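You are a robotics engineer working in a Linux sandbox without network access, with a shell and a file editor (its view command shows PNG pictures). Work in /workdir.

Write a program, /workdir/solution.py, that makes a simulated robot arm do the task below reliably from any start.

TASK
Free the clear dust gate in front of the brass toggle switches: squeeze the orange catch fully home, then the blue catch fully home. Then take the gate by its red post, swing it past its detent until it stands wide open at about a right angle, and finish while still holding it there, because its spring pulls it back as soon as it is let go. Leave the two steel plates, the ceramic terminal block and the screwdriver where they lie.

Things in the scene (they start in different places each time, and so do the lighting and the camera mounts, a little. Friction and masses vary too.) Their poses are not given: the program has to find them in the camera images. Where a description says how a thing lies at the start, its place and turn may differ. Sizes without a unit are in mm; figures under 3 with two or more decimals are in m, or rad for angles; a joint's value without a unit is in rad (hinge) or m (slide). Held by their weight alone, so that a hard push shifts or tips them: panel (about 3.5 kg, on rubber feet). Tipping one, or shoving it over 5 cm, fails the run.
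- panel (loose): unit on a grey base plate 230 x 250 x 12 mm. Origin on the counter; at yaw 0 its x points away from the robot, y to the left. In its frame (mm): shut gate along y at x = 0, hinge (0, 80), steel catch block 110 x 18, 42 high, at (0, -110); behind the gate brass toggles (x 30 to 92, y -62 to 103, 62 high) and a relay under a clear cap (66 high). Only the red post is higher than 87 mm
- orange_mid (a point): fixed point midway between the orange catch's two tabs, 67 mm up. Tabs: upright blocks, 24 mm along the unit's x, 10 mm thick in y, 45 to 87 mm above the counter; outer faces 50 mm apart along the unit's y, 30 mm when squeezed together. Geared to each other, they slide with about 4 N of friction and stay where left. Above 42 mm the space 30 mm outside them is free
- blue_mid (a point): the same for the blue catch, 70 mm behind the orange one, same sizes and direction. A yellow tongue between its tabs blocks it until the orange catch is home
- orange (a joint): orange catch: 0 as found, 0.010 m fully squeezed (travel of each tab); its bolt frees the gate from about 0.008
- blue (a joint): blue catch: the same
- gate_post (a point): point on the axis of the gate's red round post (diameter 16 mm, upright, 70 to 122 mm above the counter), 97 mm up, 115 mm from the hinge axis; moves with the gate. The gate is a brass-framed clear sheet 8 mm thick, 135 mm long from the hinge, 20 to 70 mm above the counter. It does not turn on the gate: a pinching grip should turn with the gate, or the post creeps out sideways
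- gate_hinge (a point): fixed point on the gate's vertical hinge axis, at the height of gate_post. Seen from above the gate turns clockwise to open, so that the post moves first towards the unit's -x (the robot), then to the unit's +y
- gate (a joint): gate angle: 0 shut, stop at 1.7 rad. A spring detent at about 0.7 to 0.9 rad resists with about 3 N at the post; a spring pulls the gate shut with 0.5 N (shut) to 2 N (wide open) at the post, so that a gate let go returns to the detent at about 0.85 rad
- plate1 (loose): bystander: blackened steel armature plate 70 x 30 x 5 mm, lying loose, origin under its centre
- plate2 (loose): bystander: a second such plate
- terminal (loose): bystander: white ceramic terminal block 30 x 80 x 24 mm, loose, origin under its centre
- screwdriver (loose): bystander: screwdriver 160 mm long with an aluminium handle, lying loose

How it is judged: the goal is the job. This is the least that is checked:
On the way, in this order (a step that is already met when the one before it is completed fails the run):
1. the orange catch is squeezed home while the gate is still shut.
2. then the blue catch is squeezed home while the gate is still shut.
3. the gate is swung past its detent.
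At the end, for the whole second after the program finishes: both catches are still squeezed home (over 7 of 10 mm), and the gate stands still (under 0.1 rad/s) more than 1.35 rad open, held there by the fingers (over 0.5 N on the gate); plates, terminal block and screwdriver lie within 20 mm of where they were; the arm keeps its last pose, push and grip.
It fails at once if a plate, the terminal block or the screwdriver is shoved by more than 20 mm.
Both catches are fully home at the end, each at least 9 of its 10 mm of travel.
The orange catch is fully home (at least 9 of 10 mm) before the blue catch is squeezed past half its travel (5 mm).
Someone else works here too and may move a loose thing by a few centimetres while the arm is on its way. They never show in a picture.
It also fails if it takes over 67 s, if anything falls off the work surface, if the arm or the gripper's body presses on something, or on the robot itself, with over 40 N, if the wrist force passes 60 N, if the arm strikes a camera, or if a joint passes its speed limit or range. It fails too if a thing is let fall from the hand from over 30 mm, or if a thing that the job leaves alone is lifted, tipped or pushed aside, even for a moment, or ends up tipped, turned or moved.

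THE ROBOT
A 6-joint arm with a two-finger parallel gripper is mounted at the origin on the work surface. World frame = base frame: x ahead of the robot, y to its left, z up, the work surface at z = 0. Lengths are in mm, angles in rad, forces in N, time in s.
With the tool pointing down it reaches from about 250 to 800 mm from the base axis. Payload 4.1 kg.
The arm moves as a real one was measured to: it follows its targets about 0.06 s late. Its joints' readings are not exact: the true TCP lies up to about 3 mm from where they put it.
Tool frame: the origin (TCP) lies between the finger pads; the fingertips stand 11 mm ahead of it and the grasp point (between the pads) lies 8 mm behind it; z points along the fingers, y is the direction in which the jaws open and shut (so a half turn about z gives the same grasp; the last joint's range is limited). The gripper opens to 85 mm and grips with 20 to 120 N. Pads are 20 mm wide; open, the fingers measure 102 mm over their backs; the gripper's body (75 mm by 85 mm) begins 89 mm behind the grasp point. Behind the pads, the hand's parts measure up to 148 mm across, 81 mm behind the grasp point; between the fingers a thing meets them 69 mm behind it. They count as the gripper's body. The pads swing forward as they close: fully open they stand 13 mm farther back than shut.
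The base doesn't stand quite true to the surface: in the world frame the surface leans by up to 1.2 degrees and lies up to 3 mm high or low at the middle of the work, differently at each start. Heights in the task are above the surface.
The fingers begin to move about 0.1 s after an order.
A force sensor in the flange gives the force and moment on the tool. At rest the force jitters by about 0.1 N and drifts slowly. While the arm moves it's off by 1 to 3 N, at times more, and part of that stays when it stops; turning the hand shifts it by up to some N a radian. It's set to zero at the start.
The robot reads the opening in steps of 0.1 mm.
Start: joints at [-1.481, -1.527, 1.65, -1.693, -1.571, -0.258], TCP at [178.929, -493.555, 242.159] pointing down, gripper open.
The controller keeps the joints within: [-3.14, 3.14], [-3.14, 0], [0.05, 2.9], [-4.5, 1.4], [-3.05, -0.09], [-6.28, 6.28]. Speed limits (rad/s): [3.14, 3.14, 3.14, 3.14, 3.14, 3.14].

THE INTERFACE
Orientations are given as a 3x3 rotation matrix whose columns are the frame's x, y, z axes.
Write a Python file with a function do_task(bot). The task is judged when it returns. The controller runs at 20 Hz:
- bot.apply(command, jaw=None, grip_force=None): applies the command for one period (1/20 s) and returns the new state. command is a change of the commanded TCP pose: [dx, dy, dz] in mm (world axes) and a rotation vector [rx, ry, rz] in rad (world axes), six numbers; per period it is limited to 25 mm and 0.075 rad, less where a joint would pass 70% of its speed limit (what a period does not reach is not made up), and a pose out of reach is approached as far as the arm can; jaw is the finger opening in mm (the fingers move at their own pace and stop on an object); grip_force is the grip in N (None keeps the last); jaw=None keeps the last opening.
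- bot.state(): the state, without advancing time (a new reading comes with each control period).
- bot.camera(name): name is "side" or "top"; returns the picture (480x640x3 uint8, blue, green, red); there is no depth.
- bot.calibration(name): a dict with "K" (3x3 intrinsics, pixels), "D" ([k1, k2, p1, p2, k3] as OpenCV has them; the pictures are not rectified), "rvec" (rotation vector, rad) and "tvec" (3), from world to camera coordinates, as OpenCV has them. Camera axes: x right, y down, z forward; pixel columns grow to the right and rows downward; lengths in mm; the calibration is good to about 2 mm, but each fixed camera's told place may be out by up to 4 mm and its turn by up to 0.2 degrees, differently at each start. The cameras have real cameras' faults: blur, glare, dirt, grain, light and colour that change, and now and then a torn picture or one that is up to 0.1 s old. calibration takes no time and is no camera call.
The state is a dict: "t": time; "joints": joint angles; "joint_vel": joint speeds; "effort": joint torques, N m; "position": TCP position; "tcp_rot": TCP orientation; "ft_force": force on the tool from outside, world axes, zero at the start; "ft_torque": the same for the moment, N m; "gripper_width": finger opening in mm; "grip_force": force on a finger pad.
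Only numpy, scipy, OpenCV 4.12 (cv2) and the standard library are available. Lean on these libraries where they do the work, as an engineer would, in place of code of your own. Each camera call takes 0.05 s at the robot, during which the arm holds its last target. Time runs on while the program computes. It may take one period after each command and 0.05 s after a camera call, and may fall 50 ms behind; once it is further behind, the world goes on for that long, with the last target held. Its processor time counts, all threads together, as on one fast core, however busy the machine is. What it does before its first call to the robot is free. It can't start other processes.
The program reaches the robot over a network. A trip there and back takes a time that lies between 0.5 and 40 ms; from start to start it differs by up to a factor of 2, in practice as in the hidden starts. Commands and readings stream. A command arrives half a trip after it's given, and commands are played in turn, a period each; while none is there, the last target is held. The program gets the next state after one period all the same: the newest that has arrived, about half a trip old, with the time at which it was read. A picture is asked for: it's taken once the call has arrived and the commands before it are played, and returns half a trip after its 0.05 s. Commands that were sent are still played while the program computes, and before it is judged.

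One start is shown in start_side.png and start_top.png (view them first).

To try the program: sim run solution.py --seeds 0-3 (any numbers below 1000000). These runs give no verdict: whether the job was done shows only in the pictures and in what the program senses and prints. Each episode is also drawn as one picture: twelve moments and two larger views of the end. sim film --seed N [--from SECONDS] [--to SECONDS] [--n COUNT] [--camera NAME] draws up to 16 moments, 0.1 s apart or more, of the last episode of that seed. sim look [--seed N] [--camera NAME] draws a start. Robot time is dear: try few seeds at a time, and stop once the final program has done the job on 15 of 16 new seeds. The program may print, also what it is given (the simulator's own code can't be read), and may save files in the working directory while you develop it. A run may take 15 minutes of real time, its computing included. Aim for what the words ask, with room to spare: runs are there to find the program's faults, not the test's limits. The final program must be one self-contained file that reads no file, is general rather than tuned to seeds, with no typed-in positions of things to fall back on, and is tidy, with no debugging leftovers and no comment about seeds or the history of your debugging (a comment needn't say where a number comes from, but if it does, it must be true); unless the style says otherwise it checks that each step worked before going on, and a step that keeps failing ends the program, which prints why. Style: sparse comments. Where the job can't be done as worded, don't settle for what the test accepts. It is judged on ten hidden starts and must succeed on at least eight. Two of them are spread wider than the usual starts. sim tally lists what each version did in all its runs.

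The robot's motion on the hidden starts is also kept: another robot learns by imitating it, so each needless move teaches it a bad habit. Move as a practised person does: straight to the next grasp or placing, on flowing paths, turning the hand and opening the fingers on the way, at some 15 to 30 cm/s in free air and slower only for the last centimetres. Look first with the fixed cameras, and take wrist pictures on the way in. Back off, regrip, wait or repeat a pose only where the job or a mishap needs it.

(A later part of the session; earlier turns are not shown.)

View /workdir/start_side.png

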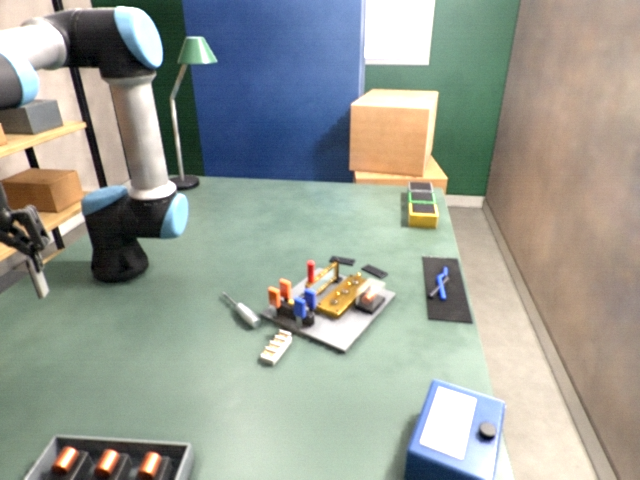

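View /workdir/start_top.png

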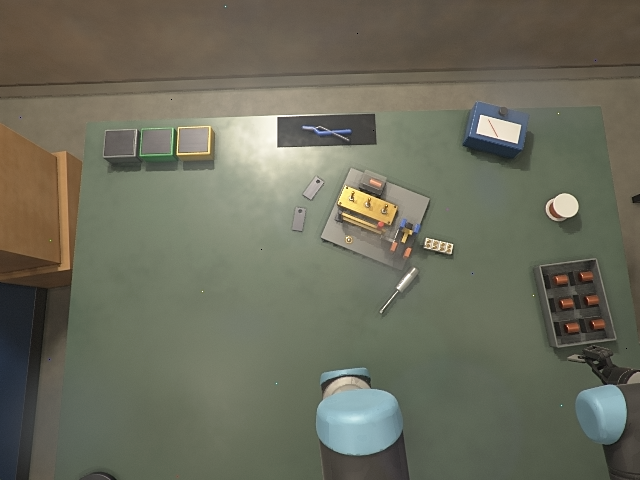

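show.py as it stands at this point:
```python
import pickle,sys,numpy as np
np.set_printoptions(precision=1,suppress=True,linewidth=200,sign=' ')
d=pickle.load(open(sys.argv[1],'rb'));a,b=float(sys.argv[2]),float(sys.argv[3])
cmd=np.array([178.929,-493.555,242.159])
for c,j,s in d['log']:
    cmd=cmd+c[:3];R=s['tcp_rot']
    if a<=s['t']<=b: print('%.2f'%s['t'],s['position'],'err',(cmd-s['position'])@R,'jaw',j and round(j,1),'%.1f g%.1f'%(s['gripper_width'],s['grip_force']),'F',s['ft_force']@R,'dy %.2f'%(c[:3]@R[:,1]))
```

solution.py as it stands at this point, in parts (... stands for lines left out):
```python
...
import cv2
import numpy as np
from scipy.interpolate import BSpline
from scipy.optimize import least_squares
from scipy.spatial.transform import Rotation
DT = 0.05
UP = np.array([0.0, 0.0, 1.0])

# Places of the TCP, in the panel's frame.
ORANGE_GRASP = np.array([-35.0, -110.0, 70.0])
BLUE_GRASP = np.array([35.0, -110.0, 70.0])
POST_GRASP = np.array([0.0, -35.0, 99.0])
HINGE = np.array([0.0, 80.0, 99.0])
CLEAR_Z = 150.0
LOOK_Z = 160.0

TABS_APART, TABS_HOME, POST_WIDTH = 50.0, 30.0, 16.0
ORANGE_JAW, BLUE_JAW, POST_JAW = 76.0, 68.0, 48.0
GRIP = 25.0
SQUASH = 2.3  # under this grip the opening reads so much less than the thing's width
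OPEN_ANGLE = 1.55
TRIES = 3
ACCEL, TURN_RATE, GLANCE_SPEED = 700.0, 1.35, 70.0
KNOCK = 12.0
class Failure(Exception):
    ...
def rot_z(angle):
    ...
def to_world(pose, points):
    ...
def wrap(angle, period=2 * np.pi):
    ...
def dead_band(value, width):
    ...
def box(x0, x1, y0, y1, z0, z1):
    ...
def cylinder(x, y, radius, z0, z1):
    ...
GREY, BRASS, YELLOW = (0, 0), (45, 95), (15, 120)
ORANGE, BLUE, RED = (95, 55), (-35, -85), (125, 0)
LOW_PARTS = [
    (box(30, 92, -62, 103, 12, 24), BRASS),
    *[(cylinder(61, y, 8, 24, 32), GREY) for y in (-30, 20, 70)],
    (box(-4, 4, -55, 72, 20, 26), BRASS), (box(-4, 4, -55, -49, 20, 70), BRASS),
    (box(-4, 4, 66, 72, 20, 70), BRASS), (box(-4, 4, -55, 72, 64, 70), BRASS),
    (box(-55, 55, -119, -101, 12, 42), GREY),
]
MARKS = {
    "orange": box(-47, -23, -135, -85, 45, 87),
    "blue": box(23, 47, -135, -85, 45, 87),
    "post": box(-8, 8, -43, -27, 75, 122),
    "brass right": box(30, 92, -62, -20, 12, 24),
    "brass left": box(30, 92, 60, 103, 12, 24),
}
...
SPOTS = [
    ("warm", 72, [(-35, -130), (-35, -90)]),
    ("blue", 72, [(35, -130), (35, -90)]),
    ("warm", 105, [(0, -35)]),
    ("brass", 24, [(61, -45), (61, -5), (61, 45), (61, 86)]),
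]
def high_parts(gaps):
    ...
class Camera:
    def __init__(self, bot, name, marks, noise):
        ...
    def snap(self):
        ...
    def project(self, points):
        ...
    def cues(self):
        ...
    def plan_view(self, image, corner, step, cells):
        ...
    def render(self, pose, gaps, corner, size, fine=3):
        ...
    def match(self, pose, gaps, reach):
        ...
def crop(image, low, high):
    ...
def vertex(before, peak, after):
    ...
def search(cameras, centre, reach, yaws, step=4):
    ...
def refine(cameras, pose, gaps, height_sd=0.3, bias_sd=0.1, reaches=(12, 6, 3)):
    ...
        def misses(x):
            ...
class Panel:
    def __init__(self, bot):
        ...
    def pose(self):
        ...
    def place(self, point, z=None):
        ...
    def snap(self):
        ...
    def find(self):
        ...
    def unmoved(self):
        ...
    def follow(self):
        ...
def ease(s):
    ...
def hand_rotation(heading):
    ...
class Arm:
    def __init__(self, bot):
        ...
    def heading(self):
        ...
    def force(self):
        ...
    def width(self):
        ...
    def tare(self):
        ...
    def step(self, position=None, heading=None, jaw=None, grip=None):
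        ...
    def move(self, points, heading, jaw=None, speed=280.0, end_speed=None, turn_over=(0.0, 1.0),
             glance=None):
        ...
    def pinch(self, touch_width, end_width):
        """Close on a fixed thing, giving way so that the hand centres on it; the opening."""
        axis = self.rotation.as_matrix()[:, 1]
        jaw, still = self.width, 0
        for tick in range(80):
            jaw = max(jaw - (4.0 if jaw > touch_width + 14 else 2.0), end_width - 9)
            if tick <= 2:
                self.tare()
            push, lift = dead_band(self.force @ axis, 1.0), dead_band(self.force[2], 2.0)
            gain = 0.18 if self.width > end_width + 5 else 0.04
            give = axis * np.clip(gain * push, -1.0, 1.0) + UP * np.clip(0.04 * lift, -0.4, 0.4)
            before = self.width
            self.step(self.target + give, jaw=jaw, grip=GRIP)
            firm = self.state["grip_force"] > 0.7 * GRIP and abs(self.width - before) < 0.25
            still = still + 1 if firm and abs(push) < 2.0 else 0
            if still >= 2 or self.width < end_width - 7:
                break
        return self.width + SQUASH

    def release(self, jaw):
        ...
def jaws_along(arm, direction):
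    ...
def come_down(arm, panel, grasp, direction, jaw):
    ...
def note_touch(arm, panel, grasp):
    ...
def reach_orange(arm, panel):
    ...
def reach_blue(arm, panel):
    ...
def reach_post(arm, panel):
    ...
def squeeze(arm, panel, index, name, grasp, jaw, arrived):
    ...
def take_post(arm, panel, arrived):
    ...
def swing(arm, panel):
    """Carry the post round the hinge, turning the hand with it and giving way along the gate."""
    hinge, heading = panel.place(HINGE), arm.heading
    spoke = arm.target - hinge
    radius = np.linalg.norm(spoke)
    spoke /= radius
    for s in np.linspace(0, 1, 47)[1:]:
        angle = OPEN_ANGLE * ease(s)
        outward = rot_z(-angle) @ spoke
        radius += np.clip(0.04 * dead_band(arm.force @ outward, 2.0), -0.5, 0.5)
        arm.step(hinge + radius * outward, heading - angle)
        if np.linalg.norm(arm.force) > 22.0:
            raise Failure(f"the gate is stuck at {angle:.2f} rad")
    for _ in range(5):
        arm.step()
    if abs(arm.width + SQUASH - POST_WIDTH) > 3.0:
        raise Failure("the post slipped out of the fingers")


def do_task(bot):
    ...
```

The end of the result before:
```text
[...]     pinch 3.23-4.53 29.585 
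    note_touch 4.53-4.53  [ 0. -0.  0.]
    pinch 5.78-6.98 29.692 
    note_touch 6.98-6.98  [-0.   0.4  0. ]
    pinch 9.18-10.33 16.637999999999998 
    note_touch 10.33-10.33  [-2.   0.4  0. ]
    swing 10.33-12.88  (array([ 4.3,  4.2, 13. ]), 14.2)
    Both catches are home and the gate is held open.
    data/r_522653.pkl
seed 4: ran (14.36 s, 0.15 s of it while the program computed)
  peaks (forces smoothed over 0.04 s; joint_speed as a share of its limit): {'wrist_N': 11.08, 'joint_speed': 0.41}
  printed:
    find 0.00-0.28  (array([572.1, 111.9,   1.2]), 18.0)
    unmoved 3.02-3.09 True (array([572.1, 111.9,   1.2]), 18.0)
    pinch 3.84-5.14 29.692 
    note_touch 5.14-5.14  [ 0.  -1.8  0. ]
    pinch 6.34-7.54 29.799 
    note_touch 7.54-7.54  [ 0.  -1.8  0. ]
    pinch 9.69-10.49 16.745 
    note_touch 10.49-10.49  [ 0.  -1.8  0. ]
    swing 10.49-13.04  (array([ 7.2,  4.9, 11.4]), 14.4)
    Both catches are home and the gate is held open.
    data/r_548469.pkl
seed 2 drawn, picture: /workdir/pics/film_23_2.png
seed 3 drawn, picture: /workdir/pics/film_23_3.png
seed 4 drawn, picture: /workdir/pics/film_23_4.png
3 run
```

```bash
cd /workdir; python3 show.py data/r_544573.pkl 2.1 13.4
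```

View /workdir/pics/film_23_2.png

```text
2.12 [ 438.3 -140.   221.9] err [  5.2 -12.9  10.7] jaw 76.0 76.0 g0.0 F [-0.1 -1.6 -1.8] dy -9.61
2.17 [ 444.9 -131.2  213.9] err [ 3.6 -9.3 14. ] jaw 76.0 76.0 g0.0 F [ 0.6 -2.7 -1.9] dy -6.42
2.23 [ 449.5 -124.7  203.3] err [ 2.1 -5.4 14.4] jaw 76.0 76.0 g0.0 F [-0.1 -2.5 -0.1] dy -3.59
2.27 [ 452.2 -120.6  192.1] err [ 1.3 -2.9 12.8] jaw 76.0 76.0 g0.0 F [ 0.6 -2.   0.6] dy -2.03
2.33 [ 453.7 -118.3  181.9] err [ 0.8 -1.5 10.7] jaw 76.0 76.0 g0.0 F [-0.2 -1.4  0.2] dy -1.19
2.38 [ 454.6 -117.   173.2] err [ 0.6 -0.8  8.5] jaw 76.0 76.0 g0.0 F [-0.5 -1.1  0.7] dy -0.71
2.42 [ 455.  -116.3  166.3] err [ 0.5 -0.4  6.3] jaw 76.0 76.0 g0.0 F [-0.7 -1.4  0.6] dy -0.42
2.48 [ 455.4 -115.9  161. ] err [ 0.4 -0.3  5.1] jaw 76.0 76.0 g0.0 F [-0.4 -0.3  1.3] dy -0.30
2.60 [ 455.7 -115.6  155.3] err [ 0.3 -0.2  4.9] jaw 76.0 76.0 g0.0 F [-0.4 -0.5 -2.6] dy -0.35
2.65 [ 456.3 -115.6  151.8] err [-0.2 -0.5  8.8] jaw 76.0 76.0 g0.0 F [ 0.  -0.9 -2. ] dy -0.36
2.70 [ 456.5 -115.3  145.2] err [-0.2 -0.5 11.3] jaw 76.0 76.0 g0.0 F [-0.1 -0.1 -2.3] dy -0.32
2.75 [ 456.7 -115.   136.6] err [-0.2 -0.4 13.4] jaw 76.0 76.0 g0.0 F [-0.2 -2.2 -1. ] dy -0.24
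2.80 [ 456.8 -114.8  126.4] err [-0.2 -0.3 13.3] jaw 76.0 76.0 g0.0 F [-0.6 -0.8  0.4] dy -0.14
2.85 [ 456.7 -114.5  116. ] err [-0.  -0.1 11.3] jaw 76.0 76.0 g0.0 F [-1. -1.  1.] dy -0.07
2.90 [ 456.6 -114.3  107. ] err [ 0.1 -0.   8.9] jaw 76.0 76.0 g0.0 F [-0.8 -1.5  1.4] dy -0.03
2.95 [ 456.5 -114.3   99.7] err [ 0.2  0.   6.6] jaw 76.0 76.0 g0.0 F [-0.2 -0.3  0.8] dy -0.01
3.00 [ 456.5 -114.2   94.2] err [ 0.2  0.1  5.1] jaw 76.0 76.0 g0.0 F [ 0.1 -0.3 -0.4] dy -0.01
3.05 [ 456.6 -114.3   90. ] err [ 0.2  0.   4.8] jaw 76.0 76.0 g0.0 F [-0.2  0.1 -0.6] dy -0.00
3.10 [ 456.7 -114.3   86.1] err [ 0.1  0.   4.9] jaw 76.0 76.0 g0.0 F [ 0.1 -0.7 -0.1] dy -0.00
3.15 [ 456.8 -114.3   82.2] err [ 0.  0.  5.] jaw 76.0 76.0 g0.0 F [ 0.9 -0.9 -0.9] dy -0.00
3.20 [ 456.8 -114.3   78.2] err [ 0.   0.   4.8] jaw 76.0 76.0 g0.0 F [-0.3 -0.4 -0.6] dy -0.00
3.25 [ 456.7 -114.3   74.5] err [ 0.   0.   3.2] jaw 76.0 76.0 g0.0 F [ 0.2 -0.3  0.2] dy 0.00
3.30 [ 456.6 -114.3   71.8] err [ 0.2  0.1  1.9] jaw 76.0 76.0 g0.0 F [ 0.3 -0.3 -0.2] dy 0.00
3.35 [ 456.7 -114.3   70.3] err [ 0.1  0.   0.4] jaw 72.0 76.0 g0.0 F [ 0.9 -0.4 -0.1] dy 0.00
3.40 [ 456.6 -114.3   69.7] err [ 0.1  0.  -0.1] jaw 68.0 76.0 g0.0 F [ 0.6 -0.8 -0.2] dy 0.00
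3.45 [ 456.7 -114.3   69.8] err [ 0.1  0.  -0.1] jaw 64.0 72.9 g0.0 F [ 0.3 -0.6 -0.3] dy 0.00
3.50 [ 456.7 -114.3   69.8] err [ 0.   0.  -0.1] jaw 62.0 68.9 g0.0 F [ 0.7 -0.6 -0.6] dy 0.00
3.55 [ 456.8 -114.3   69.9] err [ 0. -0. -0.] jaw 60.0 64.8 g0.0 F [ 0.8 -0.5 -0.7] dy 0.00
3.60 [ 456.8 -114.3   69.9] err [ 0.  0. -0.] jaw 58.0 62.3 g0.0 F [ 0.6 -0.6 -0.8] dy 0.00
3.65 [ 456.8 -114.3   69.9] err [ 0.  0. -0.] jaw 56.0 60.2 g0.0 F [ 0.6 -0.5 -0.5] dy 0.00
3.70 [ 456.8 -114.3   69.9] err [ 0. -0. -0.] jaw 54.0 58.2 g0.0 F [ 0.5 -0.6 -0.8] dy 0.00
3.75 [ 456.8 -114.3   69.9] err [ 0.  0. -0.] jaw 52.0 56.3 g0.0 F [ 0.5 -0.6 -1. ] dy 0.00
3.80 [ 456.8 -114.3   69.9] err [ 0.  0. -0.] jaw 50.0 54.2 g0.0 F [ 0.9 -0.6 -0.9] dy 0.00
3.85 [ 456.8 -114.6   70. ] err [-0.1 -0.3  0.1] jaw 48.0 52.3 g2.0 F [-1.   3.4 -5. ] dy 0.00
3.90 [ 456.8 -115.    70.1] err [-0.1 -0.   0.1] jaw 46.0 50.3 g2.0 F [-0.5  3.1 -4.8] dy 0.57
3.95 [ 456.8 -115.4   70.3] err [-0.2  0.1  0.2] jaw 44.0 48.3 g2.0 F [-0.4  2.9 -5. ] dy 0.52
4.00 [ 456.7 -115.9   70.4] err [-0.2  0.1  0.2] jaw 42.0 46.3 g2.0 F [-0.   2.8 -4.7] dy 0.47
4.05 [ 456.6 -116.2   70.5] err [-0.3  0.2  0.2] jaw 40.0 44.3 g2.0 F [ 0.6  0.1 -4.6] dy 0.46
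4.10 [ 456.6 -116.3   70.6] err [-0.3  0.1  0.2] jaw 38.0 42.3 g2.0 F [ 1.  -2.1 -4.4] dy 0.00
4.15 [ 456.6 -116.3   70.7] err [-0.3  0.   0.2] jaw 36.0 40.2 g2.0 F [ 0.7 -2.4 -4.6] dy -0.06
4.20 [ 456.6 -116.2   70.8] err [-0.3 -0.   0.2] jaw 34.0 38.3 g2.0 F [ 0.5 -1.7 -4.7] dy -0.11
4.25 [ 456.7 -116.2   70.9] err [-0.3  0.   0.2] jaw 32.0 36.3 g2.0 F [ 0.6 -1.5 -4.5] dy 0.00
4.30 [ 456.7 -116.2   71. ] err [-0.3  0.   0.2] jaw 30.0 34.2 g2.0 F [ 1.1 -1.3 -4.7] dy 0.00
4.35 [ 456.7 -116.2   71.1] err [-0.3  0.   0.2] jaw 28.0 32.3 g2.0 F [ 1.  -1.7 -4.7] dy 0.00
4.40 [ 456.7 -116.2   71.2] err [-0.3  0.   0.2] jaw 26.0 30.3 g2.0 F [ 1.3 -2.  -4.6] dy 0.00
4.45 [ 456.7 -116.3   71.4] err [-0.4 -0.   0.3] jaw 24.0 28.5 g15.4 F [ -2.   -1.8 -11.4] dy -0.01
4.50 [ 456.7 -116.3   71.6] err [-0.3 -0.1  0.2] jaw 22.0 27.5 g24.5 F [-1.8 -1.8 -9.7] dy -0.00
4.55 [ 456.6 -116.2   71.7] err [-0.3 -0.  -0. ] jaw 21.0 27.4 g24.5 F [ 1.6 -0.4 -2.5] dy 0.00
4.60 [ 456.6 -116.2   71.8] err [-0.2 -0.   0.1] jaw 21.0 27.3 g24.8 F [ 3.7  0.1  2.3] dy 0.00
4.65 [ 456.6 -116.2   71.8] err [-0.2 -0.   0.1] jaw 68.0 27.3 g24.9 F [ 4.3  0.2  2.1] dy 0.00
4.70 [ 456.6 -116.2   71.8] err [-0.2 -0.1  0.1] jaw 68.0 27.3 g25.0 F [ 3.8  0.2  1.3] dy 0.00
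4.75 [ 456.4 -116.1   71.6] err [-0.   0.1 -0.2] jaw 68.0 30.8 g0.0 F [-0.3 -1.4  0.8] dy 0.00
4.80 [ 456.4 -116.1   71.7] err [ 0.   0.  -0.1] jaw 68.0 38.2 g0.0 F [ 0.8 -1.4 -0.7] dy 0.00
4.85 [ 456.3 -116.1   71.8] err [ 0.1  0.  -0.8] jaw None 45.7 g0.0 F [ 1.  -1.5  0. ] dy -0.00
4.90 [ 456.3 -116.1   72.4] err [ 0.2  0.  -2.7] jaw None 53.2 g0.0 F [ 0.5 -1.1  0.7] dy -0.00
4.95 [ 456.3 -116.1   74.3] err [ 0.7  0.  -4.8] jaw None 60.7 g0.0 F [-0.2 -1.   1.3] dy -0.00
5.00 [ 456.8 -116.1   77.9] err [ 1.9  0.1 -6.8] jaw None 67.3 g0.0 F [-0.9 -1.3  2.7] dy -0.00
5.05 [ 458.1 -116.4   83. ] err [ 4.   0.1 -8.2] jaw None 67.9 g0.0 F [-1.9 -0.4  1.3] dy -0.00
5.10 [ 461.1 -117.1   89.2] err [ 6.9  0.1 -8.2] jaw None 67.9 g0.0 F [-1.  -0.1  1.5] dy -0.00
5.15 [ 466.3 -118.2   95.5] err [ 9.1  0.  -6.2] jaw None 67.9 g0.0 F [-1.7 -0.  -0.5] dy -0.00
5.20 [ 473.4 -119.8  100.6] err [10.2 -0.  -3.5] jaw None 67.9 g0.0 F [-1.6 -0.7 -0.3] dy -0.00
5.25 [ 481.4 -121.5  103.7] err [10.7 -0.1 -0.8] jaw None 67.9 g0.0 F [-0.5 -1.  -0.7] dy -0.00
5.30 [ 489.9 -123.3  104.7] err [10.7 -0.1  1.7] jaw None 67.9 g0.0 F [-1.2 -1.2 -0.6] dy -0.00
5.35 [ 498.3 -125.1  103.8] err [ 9.8 -0.1  3.8] jaw None 67.9 g0.0 F [-1.2 -0.9 -1.3] dy -0.00
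5.40 [ 505.9 -126.7  101.2] err [ 7.5 -0.1  4.9] jaw None 67.9 g0.0 F [ 0.3 -1.3 -1.1] dy -0.00
5.45 [ 511.9 -127.9   97.5] err [ 5.1 -0.1  4.8] jaw None 67.9 g0.0 F [ 0.6 -0.4  0.6] dy -0.00
5.50 [ 516.  -128.7   93.7] err [ 3.6 -0.   4.4] jaw None 67.9 g0.0 F [-0.5 -0.4 -0.1] dy 0.00
5.55 [ 518.9 -129.3   90.1] err [ 2.8 -0.   4.6] jaw None 67.9 g0.0 F [-0.4 -0.3 -0.5] dy 0.00
5.60 [ 521.1 -129.8   86.4] err [ 2.1 -0.   5. ] jaw None 67.9 g0.0 F [-0.1 -1.1 -0.3] dy 0.00
5.65 [ 522.8 -130.1   82.4] err [ 1.5 -0.   5.3] jaw None 67.9 g0.0 F [-0.  -1.1 -0.2] dy 0.00
5.70 [ 524.  -130.4   78.3] err [ 0.8 -0.   5.1] jaw None 67.9 g0.0 F [ 0.6 -0.6 -1.1] dy 0.00
5.75 [ 524.5 -130.5   74.2] err [ 0.4  0.   3.5] jaw None 67.9 g0.0 F [ 0.1 -0.1  0.4] dy 0.00
5.80 [ 524.8 -130.5   71.4] err [ 0.1  0.   1.5] jaw None 67.9 g0.0 F [-0.1 -0.6 -0. ] dy 0.00
5.85 [ 524.7 -130.5   70. ] err [ 0.2  0.   0.1] jaw 63.9 67.9 g0.0 F [-0.4 -0.1 -0.1] dy 0.00
5.90 [ 524.8 -130.5   69.7] err [ 0.1  0.  -0.2] jaw 61.9 67.9 g0.0 F [-0.6 -0.8 -0.6] dy 0.00
5.95 [ 524.8 -130.5   69.8] err [ 0.   0.  -0.1] jaw 59.9 64.8 g0.0 F [-0.7 -0.8 -0.6] dy 0.00
6.00 [ 524.9 -130.5   69.8] err [ 0.   0.  -0.1] jaw 57.9 62.3 g0.0 F [-0.3 -0.8 -0.6] dy 0.00
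6.05 [ 524.9 -130.5   69.9] err [ 0.  0. -0.] jaw 55.9 60.2 g0.0 F [-0.8 -0.7 -0.8] dy 0.00
6.10 [ 524.9 -130.5   69.9] err [-0.  0. -0.] jaw 53.9 58.2 g0.0 F [-0.3 -0.9 -0.8] dy 0.00
6.15 [ 524.9 -130.5   69.9] err [ 0.  0. -0.] jaw 51.9 56.2 g0.0 F [-0.5 -1.  -0.7] dy 0.00
6.20 [ 524.9 -130.6   69.9] err [-0. -0.  0.] jaw 49.9 54.2 g0.0 F [-0.1 -1.  -0.6] dy 0.00
6.25 [ 524.9 -130.5   69.9] err [ 0.  0. -0.] jaw 47.9 52.2 g0.0 F [-0.2 -0.7 -0.4] dy 0.00
6.30 [ 524.9 -130.5   69.9] err [-0.  0.  0.] jaw 45.9 50.2 g0.5 F [-0.1 -1.7 -1.3] dy 0.00
6.35 [ 525.  -130.5   70. ] err [-0.1  0.   0.1] jaw 43.9 48.3 g2.0 F [-1.6 -1.6 -4.7] dy 0.00
6.40 [ 525.  -130.5   70.1] err [-0.1  0.   0.1] jaw 41.9 46.2 g2.0 F [-1.4 -1.1 -4.6] dy -0.00
6.45 [ 525.1 -130.5   70.2] err [-0.2  0.   0.2] jaw 39.9 44.3 g2.0 F [-1.1 -1.3 -4.7] dy 0.00
6.50 [ 525.1 -130.5   70.3] err [-0.2  0.   0.2] jaw 37.9 42.3 g2.0 F [-1.1 -1.  -4.1] dy 0.00
6.55 [ 525.1 -130.6   70.4] err [-0.2  0.   0.2] jaw 35.9 40.2 g2.0 F [-0.7 -1.3 -4.4] dy 0.00
6.60 [ 525.1 -130.6   70.5] err [-0.2  0.   0.2] jaw 33.9 38.3 g2.0 F [-1.1 -1.  -4.3] dy 0.00
6.65 [ 525.1 -130.6   70.6] err [-0.3  0.   0.2] jaw 31.9 36.3 g2.0 F [-0.7 -1.2 -4.3] dy 0.00
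6.70 [ 525.2 -130.6   70.6] err [-0.3  0.   0.3] jaw 29.9 34.2 g2.0 F [-0.3 -1.2 -4.4] dy 0.00
6.75 [ 525.2 -130.6   70.7] err [-0.3  0.   0.2] jaw 27.9 32.2 g2.0 F [-0.3 -1.5 -4.3] dy 0.00
6.80 [ 525.2 -130.6   70.8] err [-0.3  0.   0.3] jaw 25.9 30.3 g2.0 F [-0.1 -1.4 -4.1] dy 0.00
6.85 [ 525.2 -130.6   71. ] err [-0.3 -0.   0.4] jaw 23.9 28.5 g15.8 F [ -3.1  -0.7 -10.3] dy 0.00
6.90 [ 525.2 -130.7   71.2] err [-0.4 -0.1  0.3] jaw 21.9 27.5 g24.5 F [-2.9 -0.7 -9.2] dy 0.00
6.95 [ 525.1 -130.6   71.3] err [-0.3 -0.   0.2] jaw 21.0 27.4 g24.4 F [-0.5 -0.2 -3.7] dy 0.00
7.00 [ 525.1 -130.6   71.4] err [-0.2 -0.   0.2] jaw 21.0 27.4 g24.6 F [ 1.   0.1 -0.5] dy 0.00
7.05 [ 525.1 -130.6   71.4] err [-0.2 -0.   0.2] jaw 48.0 27.4 g24.6 F [ 1.4  0.7 -0.7] dy 0.00
7.10 [ 525.1 -130.6   71.4] err [-0.2 -0.   0.2] jaw 48.0 27.4 g24.7 F [ 1.1  0.4 -0.9] dy 0.00
7.15 [ 525.  -130.5   71.1] err [-0.1  0.1 -0.1] jaw 48.0 30.9 g0.0 F [-0.8 -1.   0.6] dy 0.00
7.20 [ 524.9 -130.5   71.1] err [ 0.   0.  -0.1] jaw 48.0 38.3 g0.0 F [-0.4 -0.7 -0.7] dy 0.00
7.25 [ 524.8 -130.5   71.2] err [ 0.1  0.  -1. ] jaw None 45.8 g0.0 F [-0.8 -0.9  0.3] dy -0.00
7.30 [ 524.8 -130.5   72. ] err [ 0.1  0.  -2.6] jaw None 47.9 g0.0 F [-0.1 -0.8  0.4] dy -0.00
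7.35 [ 524.7 -130.5   73.9] err [ 0.2  0.  -4.9] jaw None 48.0 g0.0 F [-0.8 -1.6  1.5] dy -0.00
7.40 [ 524.7 -130.4   77.5] err [ 0.2  0.  -7.2] jaw None 48.0 g0.0 F [-0.4 -1.2  1.4] dy -0.01
7.45 [ 524.7 -130.4   82.9] err [ 0.2 -0.  -9.4] jaw None 48.0 g0.0 F [-0.3 -0.5  2.1] dy -0.05
7.50 [ 524.7 -130.4   90.1] err [  0.1  -0.1 -11.5] jaw None 48.0 g0.0 F [-0.1 -0.6  1.8] dy -0.17
7.55 [ 524.7 -130.3   98.8] err [ -0.   -0.4 -12.4] jaw None 48.0 g0.0 F [-0.4 -0.2  0.3] dy -0.44
7.60 [ 524.7 -129.9  108.3] err [ -0.3  -0.9 -11. ] jaw None 48.0 g0.0 F [ 0.3 -0.3 -0.6] dy -0.79
7.65 [ 524.7 -129.3  117.1] err [-0.6 -1.5 -8.8] jaw None 48.0 g0.0 F [-0.1  0.2 -0.1] dy -1.19
7.70 [ 524.5 -128.2  124.3] err [-0.7 -2.1 -7.1] jaw None 48.0 g0.0 F [ 0.5 -0.8  0.4] dy -1.71
7.75 [ 524.1 -126.6  130.1] err [-0.7 -2.9 -6. ] jaw None 48.0 g0.0 F [ 0.1 -0.4  0.9] dy -2.35
7.80 [ 523.6 -124.4  134.9] err [-0.6 -3.7 -4.9] jaw None 48.0 g0.0 F [-0.5 -0.5 -0. ] dy -2.98
7.85 [ 522.9 -121.6  138.9] err [-0.4 -4.4 -4. ] jaw None 48.0 g0.0 F [-1.1 -0.3  0.3] dy -3.46
7.90 [ 522.1 -118.4  142.2] err [-0.1 -4.7 -3.1] jaw None 48.0 g0.0 F [-1.7  0.1  0.3] dy -3.72
7.95 [ 521.3 -114.8  144.8] err [ 0.3 -4.9 -2.5] jaw None 48.0 g0.0 F [-1.1 -0.5 -0.2] dy -3.83
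8.00 [ 520.4 -111.1  146.9] err [ 0.6 -5.  -2.1] jaw None 48.0 g0.0 F [ 0.2 -0.5 -0.3] dy -3.87
8.05 [ 519.5 -107.3  148.6] err [ 0.9 -4.9 -1.7] jaw None 48.0 g0.0 F [ 0.4 -1.6 -0.8] dy -3.87
8.10 [ 518.6 -103.4  150. ] err [ 1.3 -4.9 -1.5] jaw None 48.0 g0.0 F [ 0.1  0.  -1.2] dy -3.85
8.15 [517.7 -99.6 151.2] err [ 1.6 -4.9 -1.2] jaw None 48.0 g0.0 F [-0.3  0.  -0.2] dy -3.82
8.20 [516.8 -95.6 152.2] err [ 2.  -4.8 -1. ] jaw None 48.0 g0.0 F [ 0.3 -0.8  0. ] dy -3.78
8.25 [515.8 -91.6 153. ] err [ 2.3 -4.7 -0.8] jaw None 48.0 g0.0 F [ 0.3 -1.6 -0.2] dy -3.74
8.30 [514.9 -87.6 153.6] err [ 2.7 -4.7 -0.6] jaw None 48.0 g0.0 F [ 0.6 -2.   0.4] dy -3.71
8.35 [513.9 -83.4 154.1] err [ 3.1 -4.6 -0.4] jaw None 48.0 g0.0 F [ 0.2 -1.5 -0.4] dy -3.67
8.40 [512.9 -79.2 154.4] err [ 3.6 -4.6 -0.1] jaw None 48.0 g0.0 F [ 0.5 -0.8  0.1] dy -3.64
8.45 [511.9 -74.7 154.5] err [ 4.  -4.6  0.3] jaw None 48.0 g0.0 F [-0.   0.1  0.2] dy -3.62
8.50 [510.8 -70.1 154.2] err [ 4.6 -4.6  0.9] jaw None 48.0 g0.0 F [-0.7 -0.5  0.3] dy -3.61
8.55 [509.7 -65.1 153.5] err [ 5.1 -4.5  2.2] jaw None 48.0 g0.0 F [ 0.1 -1.1  0.1] dy -3.51
8.60 [508.6 -60.  151.9] err [ 4.9 -3.9  5. ] jaw None 48.0 g0.0 F [ 0.5 -0.8 -1.1] dy -2.82
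8.65 [507.6 -55.4 148.1] err [ 3.3 -2.5  8.9] jaw None 48.0 g0.0 F [ 1.2 -1.5 -2.2] dy -1.42
8.70 [506.9 -52.2 141.6] err [ 1.4 -1.2  9.8] jaw None 48.0 g0.0 F [ 1.4 -2.1 -0.3] dy -0.46
8.75 [506.4 -50.7 134.2] err [ 0.4 -0.4  8.1] jaw None 48.0 g0.0 F [ 1.  -1.   1.5] dy -0.15
8.80 [506.1 -50.1 127.7] err [ 0.1  0.   5.9] jaw None 48.0 g0.0 F [ 0.3 -0.9 -0.2] dy -0.06
8.85 [506.  -50.  122.8] err [-0.   0.1  4.9] jaw None 48.0 g0.0 F [ 1.2 -2.1 -0.7] dy -0.03
8.90 [506.  -50.  118.8] err [-0.   0.1  4.9] jaw None 48.0 g0.0 F [ 1.2 -1.   0. ] dy -0.02
8.95 [506.1 -50.  114.9] err [ 0.   0.   4.9] jaw None 48.0 g0.0 F [ 1.1 -2.   0.5] dy -0.01
9.00 [506.1 -49.9 111.1] err [-0. -0.  5.] jaw None 48.0 g0.0 F [ 0.7 -2.1 -0.7] dy -0.00
9.05 [506.1 -50.  107.1] err [ 0.  -0.   4.9] jaw None 48.0 g0.0 F [ 0.5 -1.6 -0.6] dy -0.00
9.10 [506.  -49.9 103.4] err [-0.   0.   3.5] jaw None 48.0 g0.0 F [ 1.2 -1.7 -0.2] dy 0.00
9.15 [505.9 -49.9 100.6] err [-0.   0.1  1.7] jaw None 48.0 g0.0 F [-0.3 -1.2  0.9] dy 0.00
9.20 [505.9 -49.9  99.1] err [-0.   0.1  0.2] jaw 44.0 48.0 g0.0 F [ 0.3 -1.9  0.8] dy 0.00
9.25 [505.9 -49.9  98.7] err [-0.   0.1 -0.2] jaw 40.0 48.0 g0.0 F [ 0.1 -1.6  0.3] dy 0.00
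9.30 [506.  -49.9  98.8] err [-0.   0.1 -0.1] jaw 36.0 44.9 g0.0 F [-0.  -1.7  0.2] dy 0.00
9.35 [506.1 -49.9  98.8] err [-0.   0.  -0.1] jaw 32.0 41.0 g0.0 F [ 0.4 -1.6  0. ] dy 0.00
9.40 [506.1 -49.9  98.9] err [ 0.  0. -0.] jaw 28.0 36.9 g0.0 F [ 0.3 -1.8 -0.1] dy 0.00
9.45 [506.1 -49.9  98.9] err [ 0.  0. -0.] jaw 26.0 33.0 g0.0 F [ 0.3 -2.1  0.3] dy 0.00
9.50 [506.1 -49.9  98.9] err [ 0. -0. -0.] jaw 24.0 29.0 g0.0 F [ 0.4 -1.6 -0. ] dy 0.00
9.55 [506.1 -49.9  98.9] err [ 0.  0. -0.] jaw 22.0 26.3 g0.0 F [ 0.3 -2.1 -0.2] dy 0.00
9.60 [506.1 -49.9  98.9] err [ 0. -0.  0.] jaw 20.0 24.3 g0.0 F [ 0.  -1.8 -0.1] dy 0.00
9.65 [506.  -50.   98.9] err [ 0.   0.1 -0. ] jaw 18.0 22.4 g1.2 F [-0.6 -4.  -2.8] dy 0.00
9.70 [505.9 -50.   98.9] err [ 0.1 -0.1 -0. ] jaw 16.0 20.3 g2.5 F [-0.7 -6.6 -5.3] dy -0.26
9.75 [505.6 -50.   98.9] err [ 0.1  0.1 -0.1] jaw 14.0 18.4 g3.6 F [-1.1 -8.7 -7. ] dy -0.16
9.80 [505.2 -50.   99. ] err [ 0.2  0.2 -0.2] jaw 12.0 16.4 g4.5 F [ -1.4 -10.6  -6.8] dy -0.25
9.85 [504.9 -49.9  99.2] err [ 0.2  0.2 -0.3] jaw 10.0 14.7 g20.0 F [ -1.3 -10.7  -6. ] dy -0.32
9.90 [504.6 -49.8  99.3] err [ 0.2  0.2 -0.3] jaw 8.0 14.2 g25.7 F [-1.2 -9.3 -2. ] dy -0.32
9.95 [504.3 -49.7  99.4] err [ 0.1  0.2 -0.3] jaw 7.0 14.2 g25.4 F [-1.  -8.1  0.4] dy -0.27
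10.00 [504.  -49.7  99.4] err [ 0.2  0.3 -0.3] jaw 7.0 14.2 g25.4 F [-1.4 -7.   0.3] dy -0.22
10.05 [503.8 -49.6  99.4] err [ 0.2  0.3 -0.3] jaw 7.0 14.2 g25.4 F [-1.4 -6.1  0.4] dy -0.18
10.10 [503.7 -49.6  99.4] err [ 0.2  0.3 -0.3] jaw 7.0 14.2 g25.3 F [-1.1 -5.7  1.4] dy -0.14
10.15 [503.6 -49.6  99.4] err [ 0.2  0.3 -0.3] jaw 7.0 14.2 g25.3 F [-1.3 -5.1  1.6] dy -0.13
10.20 [503.5 -49.6  99.4] err [ 0.2  0.3 -0.3] jaw 7.0 14.2 g25.3 F [-1.3 -4.8  1.5] dy -0.10
10.25 [503.4 -49.5  99.4] err [ 0.1  0.3 -0.3] jaw 7.0 14.2 g25.2 F [-1.5 -4.4  2.1] dy -0.09
10.30 [503.3 -49.5  99.4] err [ 0.2  0.3 -0.2] jaw 7.0 14.2 g25.2 F [-1.3 -4.   2.2] dy -0.07
10.35 [503.3 -49.5  99.4] err [ 0.1  0.3 -0.3] jaw 7.0 14.2 g25.2 F [-1.2 -4.2  2.3] dy -0.06
10.40 [503.2 -49.5  99.4] err [ 0.2  0.1 -0.2] jaw None 14.2 g25.2 F [-1.1 -3.8  2.4] dy -0.25
10.45 [503.  -49.5  99.4] err [ 0.1 -0.5 -0.2] jaw None 14.2 g25.2 F [-1.  -2.8  2.8] dy -0.73
10.50 [502.5 -49.4  99.5] err [ 0.2 -1.2 -0.2] jaw None 14.2 g25.1 F [-1.  -1.5  3.6] dy -1.19
10.55 [501.6 -49.1  99.5] err [ 0.2 -1.8 -0.2] jaw None 14.2 g25.0 F [-0.8  0.2  4.2] dy -1.63
10.60 [500.1 -48.8  99.4] err [ 0.2 -2.4 -0.3] jaw None 14.2 g24.9 F [-1.1  0.   4.5] dy -2.05
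10.65 [498.2 -48.3  99.4] err [ 0.2 -2.9 -0.3] jaw None 14.2 g25.0 F [-0.1  0.9  4.5] dy -2.45
10.70 [496.  -47.7  99.4] err [ 0.2 -3.4 -0.3] jaw None 14.2 g25.0 F [ 0.1  1.1  4.4] dy -2.82
10.75 [493.4 -47.   99.4] err [ 0.3 -3.8 -0.3] jaw None 14.2 g24.9 F [-1.5  0.8  4.8] dy -3.17
10.80 [490.4 -46.1  99.4] err [ 0.3 -4.2 -0.3] jaw None 14.2 g24.9 F [-1.8  0.4  3.5] dy -3.50
10.85 [487.2 -45.   99.4] err [ 0.4 -4.7 -0.2] jaw None 14.2 g24.9 F [-2.7  0.2  4.3] dy -3.81
10.90 [483.7 -43.6  99.4] err [ 0.4 -5.  -0.3] jaw None 14.2 g24.9 F [-2.2  1.3  3.4] dy -4.09
10.95 [480.  -42.   99.4] err [ 0.4 -5.4 -0.3] jaw None 14.2 g24.9 F [-2.2  1.   4.4] dy -4.36
11.00 [476.1 -40.2  99.4] err [ 0.4 -5.7 -0.3] jaw None 14.2 g24.9 F [-2.6  0.7  4.4] dy -4.60
11.05 [472.1 -38.2  99.4] err [ 0.5 -6.  -0.2] jaw None 14.2 g25.0 F [-1.8  0.3  3.4] dy -4.82
11.10 [467.9 -35.9  99.4] err [ 0.5 -6.3 -0.2] jaw None 14.2 g25.0 F [-3.3 -0.1  3.4] dy -5.02
11.15 [463.7 -33.3  99.4] err [ 0.6 -6.5 -0.2] jaw None 14.2 g25.0 F [-2.9  0.2  4. ] dy -5.19
11.20 [459.4 -30.4  99.5] err [ 0.6 -6.7 -0.2] jaw None 14.2 g25.0 F [-3.5  0.4  2.3] dy -5.35
11.25 [455.2 -27.2  99.5] err [ 0.6 -6.9 -0.2] jaw None 14.2 g25.1 F [-4.8 -0.1  2.6] dy -5.48
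11.30 [451.  -23.7  99.5] err [ 0.6 -7.1 -0.2] jaw None 14.2 g25.1 F [-4.6  0.8  1.7] dy -5.59
11.35 [446.9 -20.   99.5] err [ 0.6 -7.3 -0.2] jaw None 14.2 g25.2 F [-4.9  0.4  2.3] dy -5.68
11.40 [442.8 -16.   99.5] err [ 0.6 -7.4 -0.2] jaw None 14.2 g25.3 F [-4.7  0.9  0.7] dy -5.75
11.45 [439.  -11.8  99.5] err [ 0.6 -7.5 -0.2] jaw None 14.2 g25.3 F [-5.1  1.1  0.3] dy -5.80
11.50 [435.3  -7.3  99.5] err [ 0.6 -7.5 -0.1] jaw None 14.2 g25.6 F [-4.9  3.6  0. ] dy -5.83
11.55 [432.   -2.8  99.6] err [ 0.5 -7.8 -0. ] jaw None 14.2 g25.5 F [-4.6  3.3 -0.3] dy -5.83
11.60 [ 428.8    2.1   99.7] err [ 0.5 -7.8 -0. ] jaw None 14.2 g25.6 F [-5.4  2.  -1.9] dy -5.81
11.65 [ 425.7    7.2   99.7] err [ 0.5 -7.6 -0. ] jaw None 14.2 g25.8 F [-6.2  1.8 -3.5] dy -5.77
11.70 [ 423.    12.4   99.7] err [ 0.4 -7.5  0. ] jaw None 14.2 g25.9 F [-6.4  0.4 -4.7] dy -5.71
11.75 [ 420.5   17.5   99.7] err [ 0.4 -7.4  0. ] jaw None 14.2 g25.9 F [-4.7  1.7 -4.7] dy -5.63
11.80 [ 418.4   22.7   99.7] err [ 0.4 -7.3  0.1] jaw None 14.2 g26.0 F [-5.6  1.  -5.6] dy -5.52
11.85 [ 416.6   28.    99.8] err [ 0.3 -7.2  0.1] jaw None 14.2 g26.1 F [-5.3  2.5 -5.9] dy -5.39
11.90 [ 415.1   33.2   99.9] err [ 0.2 -7.   0.2] jaw None 14.2 g26.3 F [-5.8  2.1 -7.6] dy -5.24
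11.95 [ 413.8   38.3   99.9] err [ 0.2 -6.8  0.2] jaw None 14.2 g26.4 F [-5.   1.9 -9.1] dy -5.07
12.00 [ 412.8   43.3   99.9] err [ 0.1 -6.5  0.3] jaw None 14.2 g26.5 F [-4.8  2.9 -8.5] dy -4.87
12.05 [ 412.    48.2  100. ] err [ 0.1 -6.3  0.3] jaw None 14.2 g26.6 F [-5.1  2.2 -8.9] dy -4.65
12.10 [ 411.5   52.9  100. ] err [ 0.  -5.9  0.3] jaw None 14.2 g26.7 F [-5.8  1.5 -9.5] dy -4.41
12.15 [ 411.2   57.4  100.1] err [-0.1 -5.6  0.4] jaw None 14.2 g26.7 F [ -5.1   1.3 -10.7] dy -4.14
12.20 [ 411.    61.6  100.1] err [-0.1 -5.2  0.4] jaw None 14.2 g26.8 F [ -5.    3.1 -10.8] dy -3.86
12.25 [ 411.    65.5  100.1] err [-0.2 -4.8  0.4] jaw None 14.2 g26.9 F [ -4.4   2.4 -11. ] dy -3.55
12.30 [ 411.1   69.2  100.1] err [-0.2 -4.4  0.5] jaw None 14.2 g26.9 F [ -4.5   2.2 -12.2] dy -3.21
12.35 [ 411.3   72.5  100.2] err [-0.2 -3.9  0.5] jaw None 14.2 g27.0 F [ -4.4   2.4 -12.6] dy -2.86
12.40 [ 411.6   75.4  100.2] err [-0.3 -3.4  0.5] jaw None 14.2 g27.0 F [ -5.    2.3 -13.1] dy -2.48
12.45 [ 411.9   78.   100.2] err [-0.3 -2.9  0.6] jaw None 14.2 g27.0 F [ -4.7   2.3 -13.2] dy -2.08
12.50 [ 412.2   80.2  100.3] err [-0.4 -2.3  0.6] jaw None 14.2 g27.1 F [ -3.6   3.4 -12.4] dy -1.66
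12.55 [ 412.4   82.   100.3] err [-0.4 -1.8  0.6] jaw None 14.2 g27.1 F [ -4.    3.1 -12.7] dy -1.21
12.60 [ 412.7   83.3  100.3] err [-0.4 -1.2  0.6] jaw None 14.2 g27.1 F [ -4.6   3.3 -12.4] dy -0.74
12.65 [ 412.8   84.2  100.3] err [-0.4 -0.5  0.6] jaw None 14.2 g27.1 F [ -4.4   3.2 -13.5] dy -0.25
12.70 [ 412.9   84.5  100.3] err [-0.4 -0.1  0.6] jaw None 14.2 g27.1 F [ -3.7   3.7 -13.7] dy 0.00
12.75 [ 412.9   84.6  100.3] err [-0.4 -0.   0.6] jaw None 14.2 g27.0 F [ -3.7   3.1 -13.2] dy 0.00
12.80 [ 412.9   84.6  100.3] err [-0.4 -0.   0.6] jaw None 14.2 g27.0 F [ -3.6   2.9 -13.2] dy 0.00
12.85 [ 412.9   84.6  100.3] err [-0.4 -0.1  0.6] jaw None 14.2 g27.0 F [ -4.    3.1 -13.5] dy 0.00
12.90 [ 412.9   84.6  100.3] err [-0.4 -0.1  0.6] jaw None 14.2 g27.0 F [ -3.8   2.9 -13.3] dy 0.00
```

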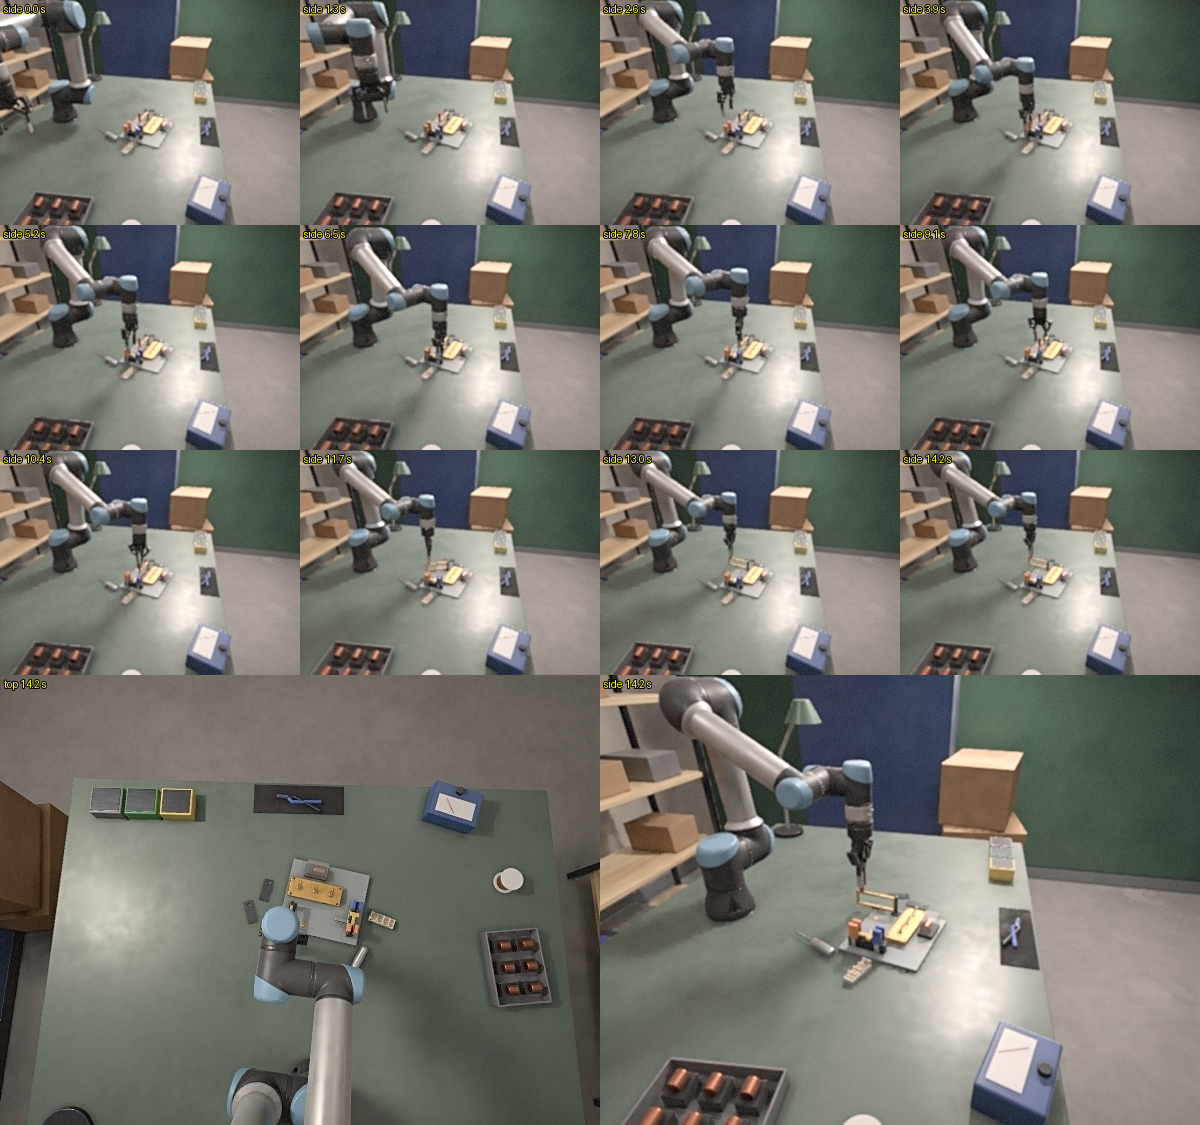

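```bash
cd /workdir; python3 - <<'E'
s=open('solution.py').read()
def rep(a,b):
    global s
    assert s.count(a)==1,a
    s=s.replace(a,b)
rep("gain = 0.18 if self.width > end_width + 5 else 0.04","gain = 0.18 if self.width > end_width + 2 else 0.06")
rep("firm and abs(push) < 2.0","firm and abs(push) < 3.0")
rep("""        arm.step(hinge + radius""","""        hinge[2] += np.clip(0.03 * dead_band(arm.force[2], 2.0), -0.3, 0.3)
        arm.step(hinge + radius""")
rep("""    hinge, heading = panel.place(HINGE), arm.heading
""","""    hinge, heading = np.r_[panel.place(HINGE)[:2], arm.target[2]], arm.heading
""")
rep("HINGE = np.array([0.0, 80.0, 99.0])","HINGE = np.array([0.0, 80.0, 0.0])")
rep("turning the hand with it and giving way along the gate.","turning with it and giving way across the arc.")
open('solution.py','w').write(s)
E
python3 mkdev.py; sim run dev.py --seeds 5-12 | grep -v -E "drawn|note_touch [0-9.-]*  \[ ?-?0\.  +-?0\. "
```

```text
seed 5: ran (14.02 s, 0.11 s of it while the program computed)
  peaks (forces smoothed over 0.04 s; joint_speed as a share of its limit): {'wrist_N': 11.66, 'joint_speed': 0.4}
  printed:
    find 0.00-0.23  (array([490.9,  83.5,  -2.5]), -8.1)
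    unmoved 2.68-2.76 True (array([490.9,  83.5,  -2.5]), -8.1)
    pinch 3.51-4.81 29.799 
    note_touch 4.81-4.81  [ 0.  -0.3  0. ]
    pinch 6.01-7.21 29.906 
    note_touch 7.21-7.21  [ 0.  -0.1  0. ]
    pinch 9.36-10.16 16.745 
    note_touch 10.16-10.16  [ 0.  -0.1  0. ]
    swing 10.16-12.71  (array([4.4, 1.4, 7.3]), 14.4)
    Both catches are home and the gate is held open.
    data/r_532342.pkl
seed 6: ran (14.06 s, 0.11 s of it while the program computed)
  peaks (forces smoothed over 0.04 s; joint_speed as a share of its limit): {'wrist_N': 10.43, 'joint_speed': 0.41}
  printed:
    find 0.00-0.25  (array([519.4,   8.3,   2.5]), 7.8)
    unmoved 2.55-2.63 True (array([519.4,   8.3,   2.5]), 7.8)
    pinch 3.38-4.68 29.692 
    note_touch 4.68-4.68  [ 0.  -0.9  0. ]
    pinch 5.93-7.13 29.692 
    note_touch 7.13-7.13  [ 0.  -1.7  0. ]
    pinch 9.33-10.18 16.637999999999998 
    note_touch 10.18-10.18  [ 0.  -1.7  0. ]
    swing 10.18-12.73  (array([4.1, 4.9, 7. ]), 14.3)
    Both catches are home and the gate is held open.
    data/r_548894.pkl
seed 7: ran (14.23 s, 0.12 s of it while the program computed)
  peaks (forces smoothed over 0.04 s; joint_speed as a share of its limit): {'wrist_N': 8.77, 'joint_speed': 0.5}
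  printed:
    find 0.00-0.25  (array([567. ,  46.2,   1.6]), 30.9)
    unmoved 2.90-2.97 True (array([567. ,  46.2,   1.6]), 30.9)
    pinch 3.72-5.02 29.692 
    note_touch 5.02-5.02  [-0.  -0.3  0. ]
    pinch 6.22-7.42 29.799 
    note_touch 7.42-7.42  [-0.  -0.8  0. ]
    pinch 9.57-10.37 16.745 
    note_touch 10.37-10.37  [-0.  -0.8  0. ]
    swing 10.37-12.92  (array([5.3, 2.2, 6.3]), 14.3)
    Both catches are home and the gate is held open.
    data/r_540768.pkl
seed 8: ran (14.22 s, 0.11 s of it while the program computed)
  peaks (forces smoothed over 0.04 s; joint_speed as a share of its limit): {'wrist_N': 9.19, 'joint_speed': 0.4}
  printed:
    find 0.00-0.25  (array([643.6, -27.1,  -0.8]), -20.6)
    unmoved 2.70-2.78 True (array([643.6, -27.1,  -0.8]), -20.6)
    pinch 3.53-4.83 29.585 
    note_touch 4.83-4.83  [-0.   2.9  0. ]
    pinch 6.08-7.28 29.692 
    note_touch 7.28-7.28  [-0.   2.6  0. ]
    pinch 9.48-10.33 16.637999999999998 
    note_touch 10.33-10.33  [-0.1  2.6  0. ]
    swing 10.33-12.88  (array([4.6, 7.4, 3.3]), 14.3)
    Both catches are home and the gate is held open.
    data/r_542714.pkl
seed 9: ran (14.71 s, 0.11 s of it while the program computed)
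  peaks (forces smoothed over 0.04 s; joint_speed as a share of its limit): {'wrist_N': 10.39, 'joint_speed': 0.4}
  printed:
    find 0.00-0.25  (array([565.7, 197.4,  -1.3]), -10.9)
    unmoved 3.15-3.23 True (array([565.7, 197.4,  -1.3]), -10.9)
    pinch 4.03-5.33 29.585 
    note_touch 5.33-5.33  [-0.  -2.5  0. ]
    pinch 6.58-7.78 29.692 
    note_touch 7.78-7.78  [-0.  -2.7  0. ]
    pinch 9.98-10.83 16.637999999999998 
    note_touch 10.83-10.83  [-0.1 -2.7  0. ]
    swing 10.83-13.38  (array([3.6, 5.1, 4.7]), 14.3)
    Both catches are home and the gate is held open.
    data/r_547145.pkl
seed 10: ran (13.97 s, 0.12 s of it while the program computed)
  peaks (forces smoothed over 0.04 s; joint_speed as a share of its limit): {'wrist_N': 9.94, 'joint_speed': 0.41}
  printed:
    find 0.00-0.27  (array([577.2, -93.6,   2.7]), 1.1)
    unmoved 2.42-2.50 True (array([577.2, -93.6,   2.7]), 1.1)
    pinch 3.30-4.60 29.585 
    note_touch 4.60-4.60  [-0.  -4.4  0. ]
    pinch 5.85-7.05 29.585 
    note_touch 7.05-7.05  [-0.  -4.2  0. ]
    pinch 9.25-10.10 16.531 
    note_touch 10.10-10.10  [-0.  -4.2  0. ]
    swing 10.10-12.65  (array([5.1, 3.7, 6.4]), 14.2)
    Both catches are home and the gate is held open.
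    data/r_523807.pkl
seed 11: ran (13.84 s, 0.09 s of it while the program computed)
  peaks (forces smoothed over 0.04 s; joint_speed as a share of its limit): {'wrist_N': 10.04, 'joint_speed': 0.41}
  printed:
    find 0.00-0.24  (array([476.6, -50.3,  -0.1]), 16.4)
    unmoved 2.34-2.42 True (array([476.6, -50.3,  -0.1]), 16.4)
    pinch 3.17-4.47 29.585 
    note_touch 4.47-4.47  [ 0.  -1.2  0. ]
    pinch 5.72-6.92 29.692 
    note_touch 6.92-6.92  [ 0.  -1.3  0. ]
    pinch 9.12-9.97 16.531 
    note_touch 9.97-9.97  [ 0.  -1.3  0. ]
    swing 9.97-12.52  (array([6.7, 3.8, 6.5]), 14.2)
    Both catches are home and the gate is held open.
    data/r_537429.pkl
seed 12: ran (14.37 s, 0.13 s of it while the program computed)
  peaks (forces smoothed over 0.04 s; joint_speed as a share of its limit): {'wrist_N': 9.56, 'joint_speed': 0.5}
  printed:
    find 0.00-0.28  (array([489.1,  77.8,   1.4]), 34.6)
    unmoved 2.83-2.90 True (array([489.1,  77.8,   1.4]), 34.6)
    pinch 3.70-5.00 29.692 
    note_touch 5.00-5.00  [ 0.  -3.4  0. ]
    pinch 6.25-7.45 29.799 
    note_touch 7.45-7.45  [ 0.  -3.8  0. ]
    pinch 9.65-10.50 16.637999999999998 
    note_touch 10.50-10.50  [ 0.  -3.8  0. ]
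    swing 10.50-13.05  (array([4.7, 2.2, 7. ]), 14.3)
    Both catches are home and the gate is held open.
    data/r_539382.pkl
8 run
```

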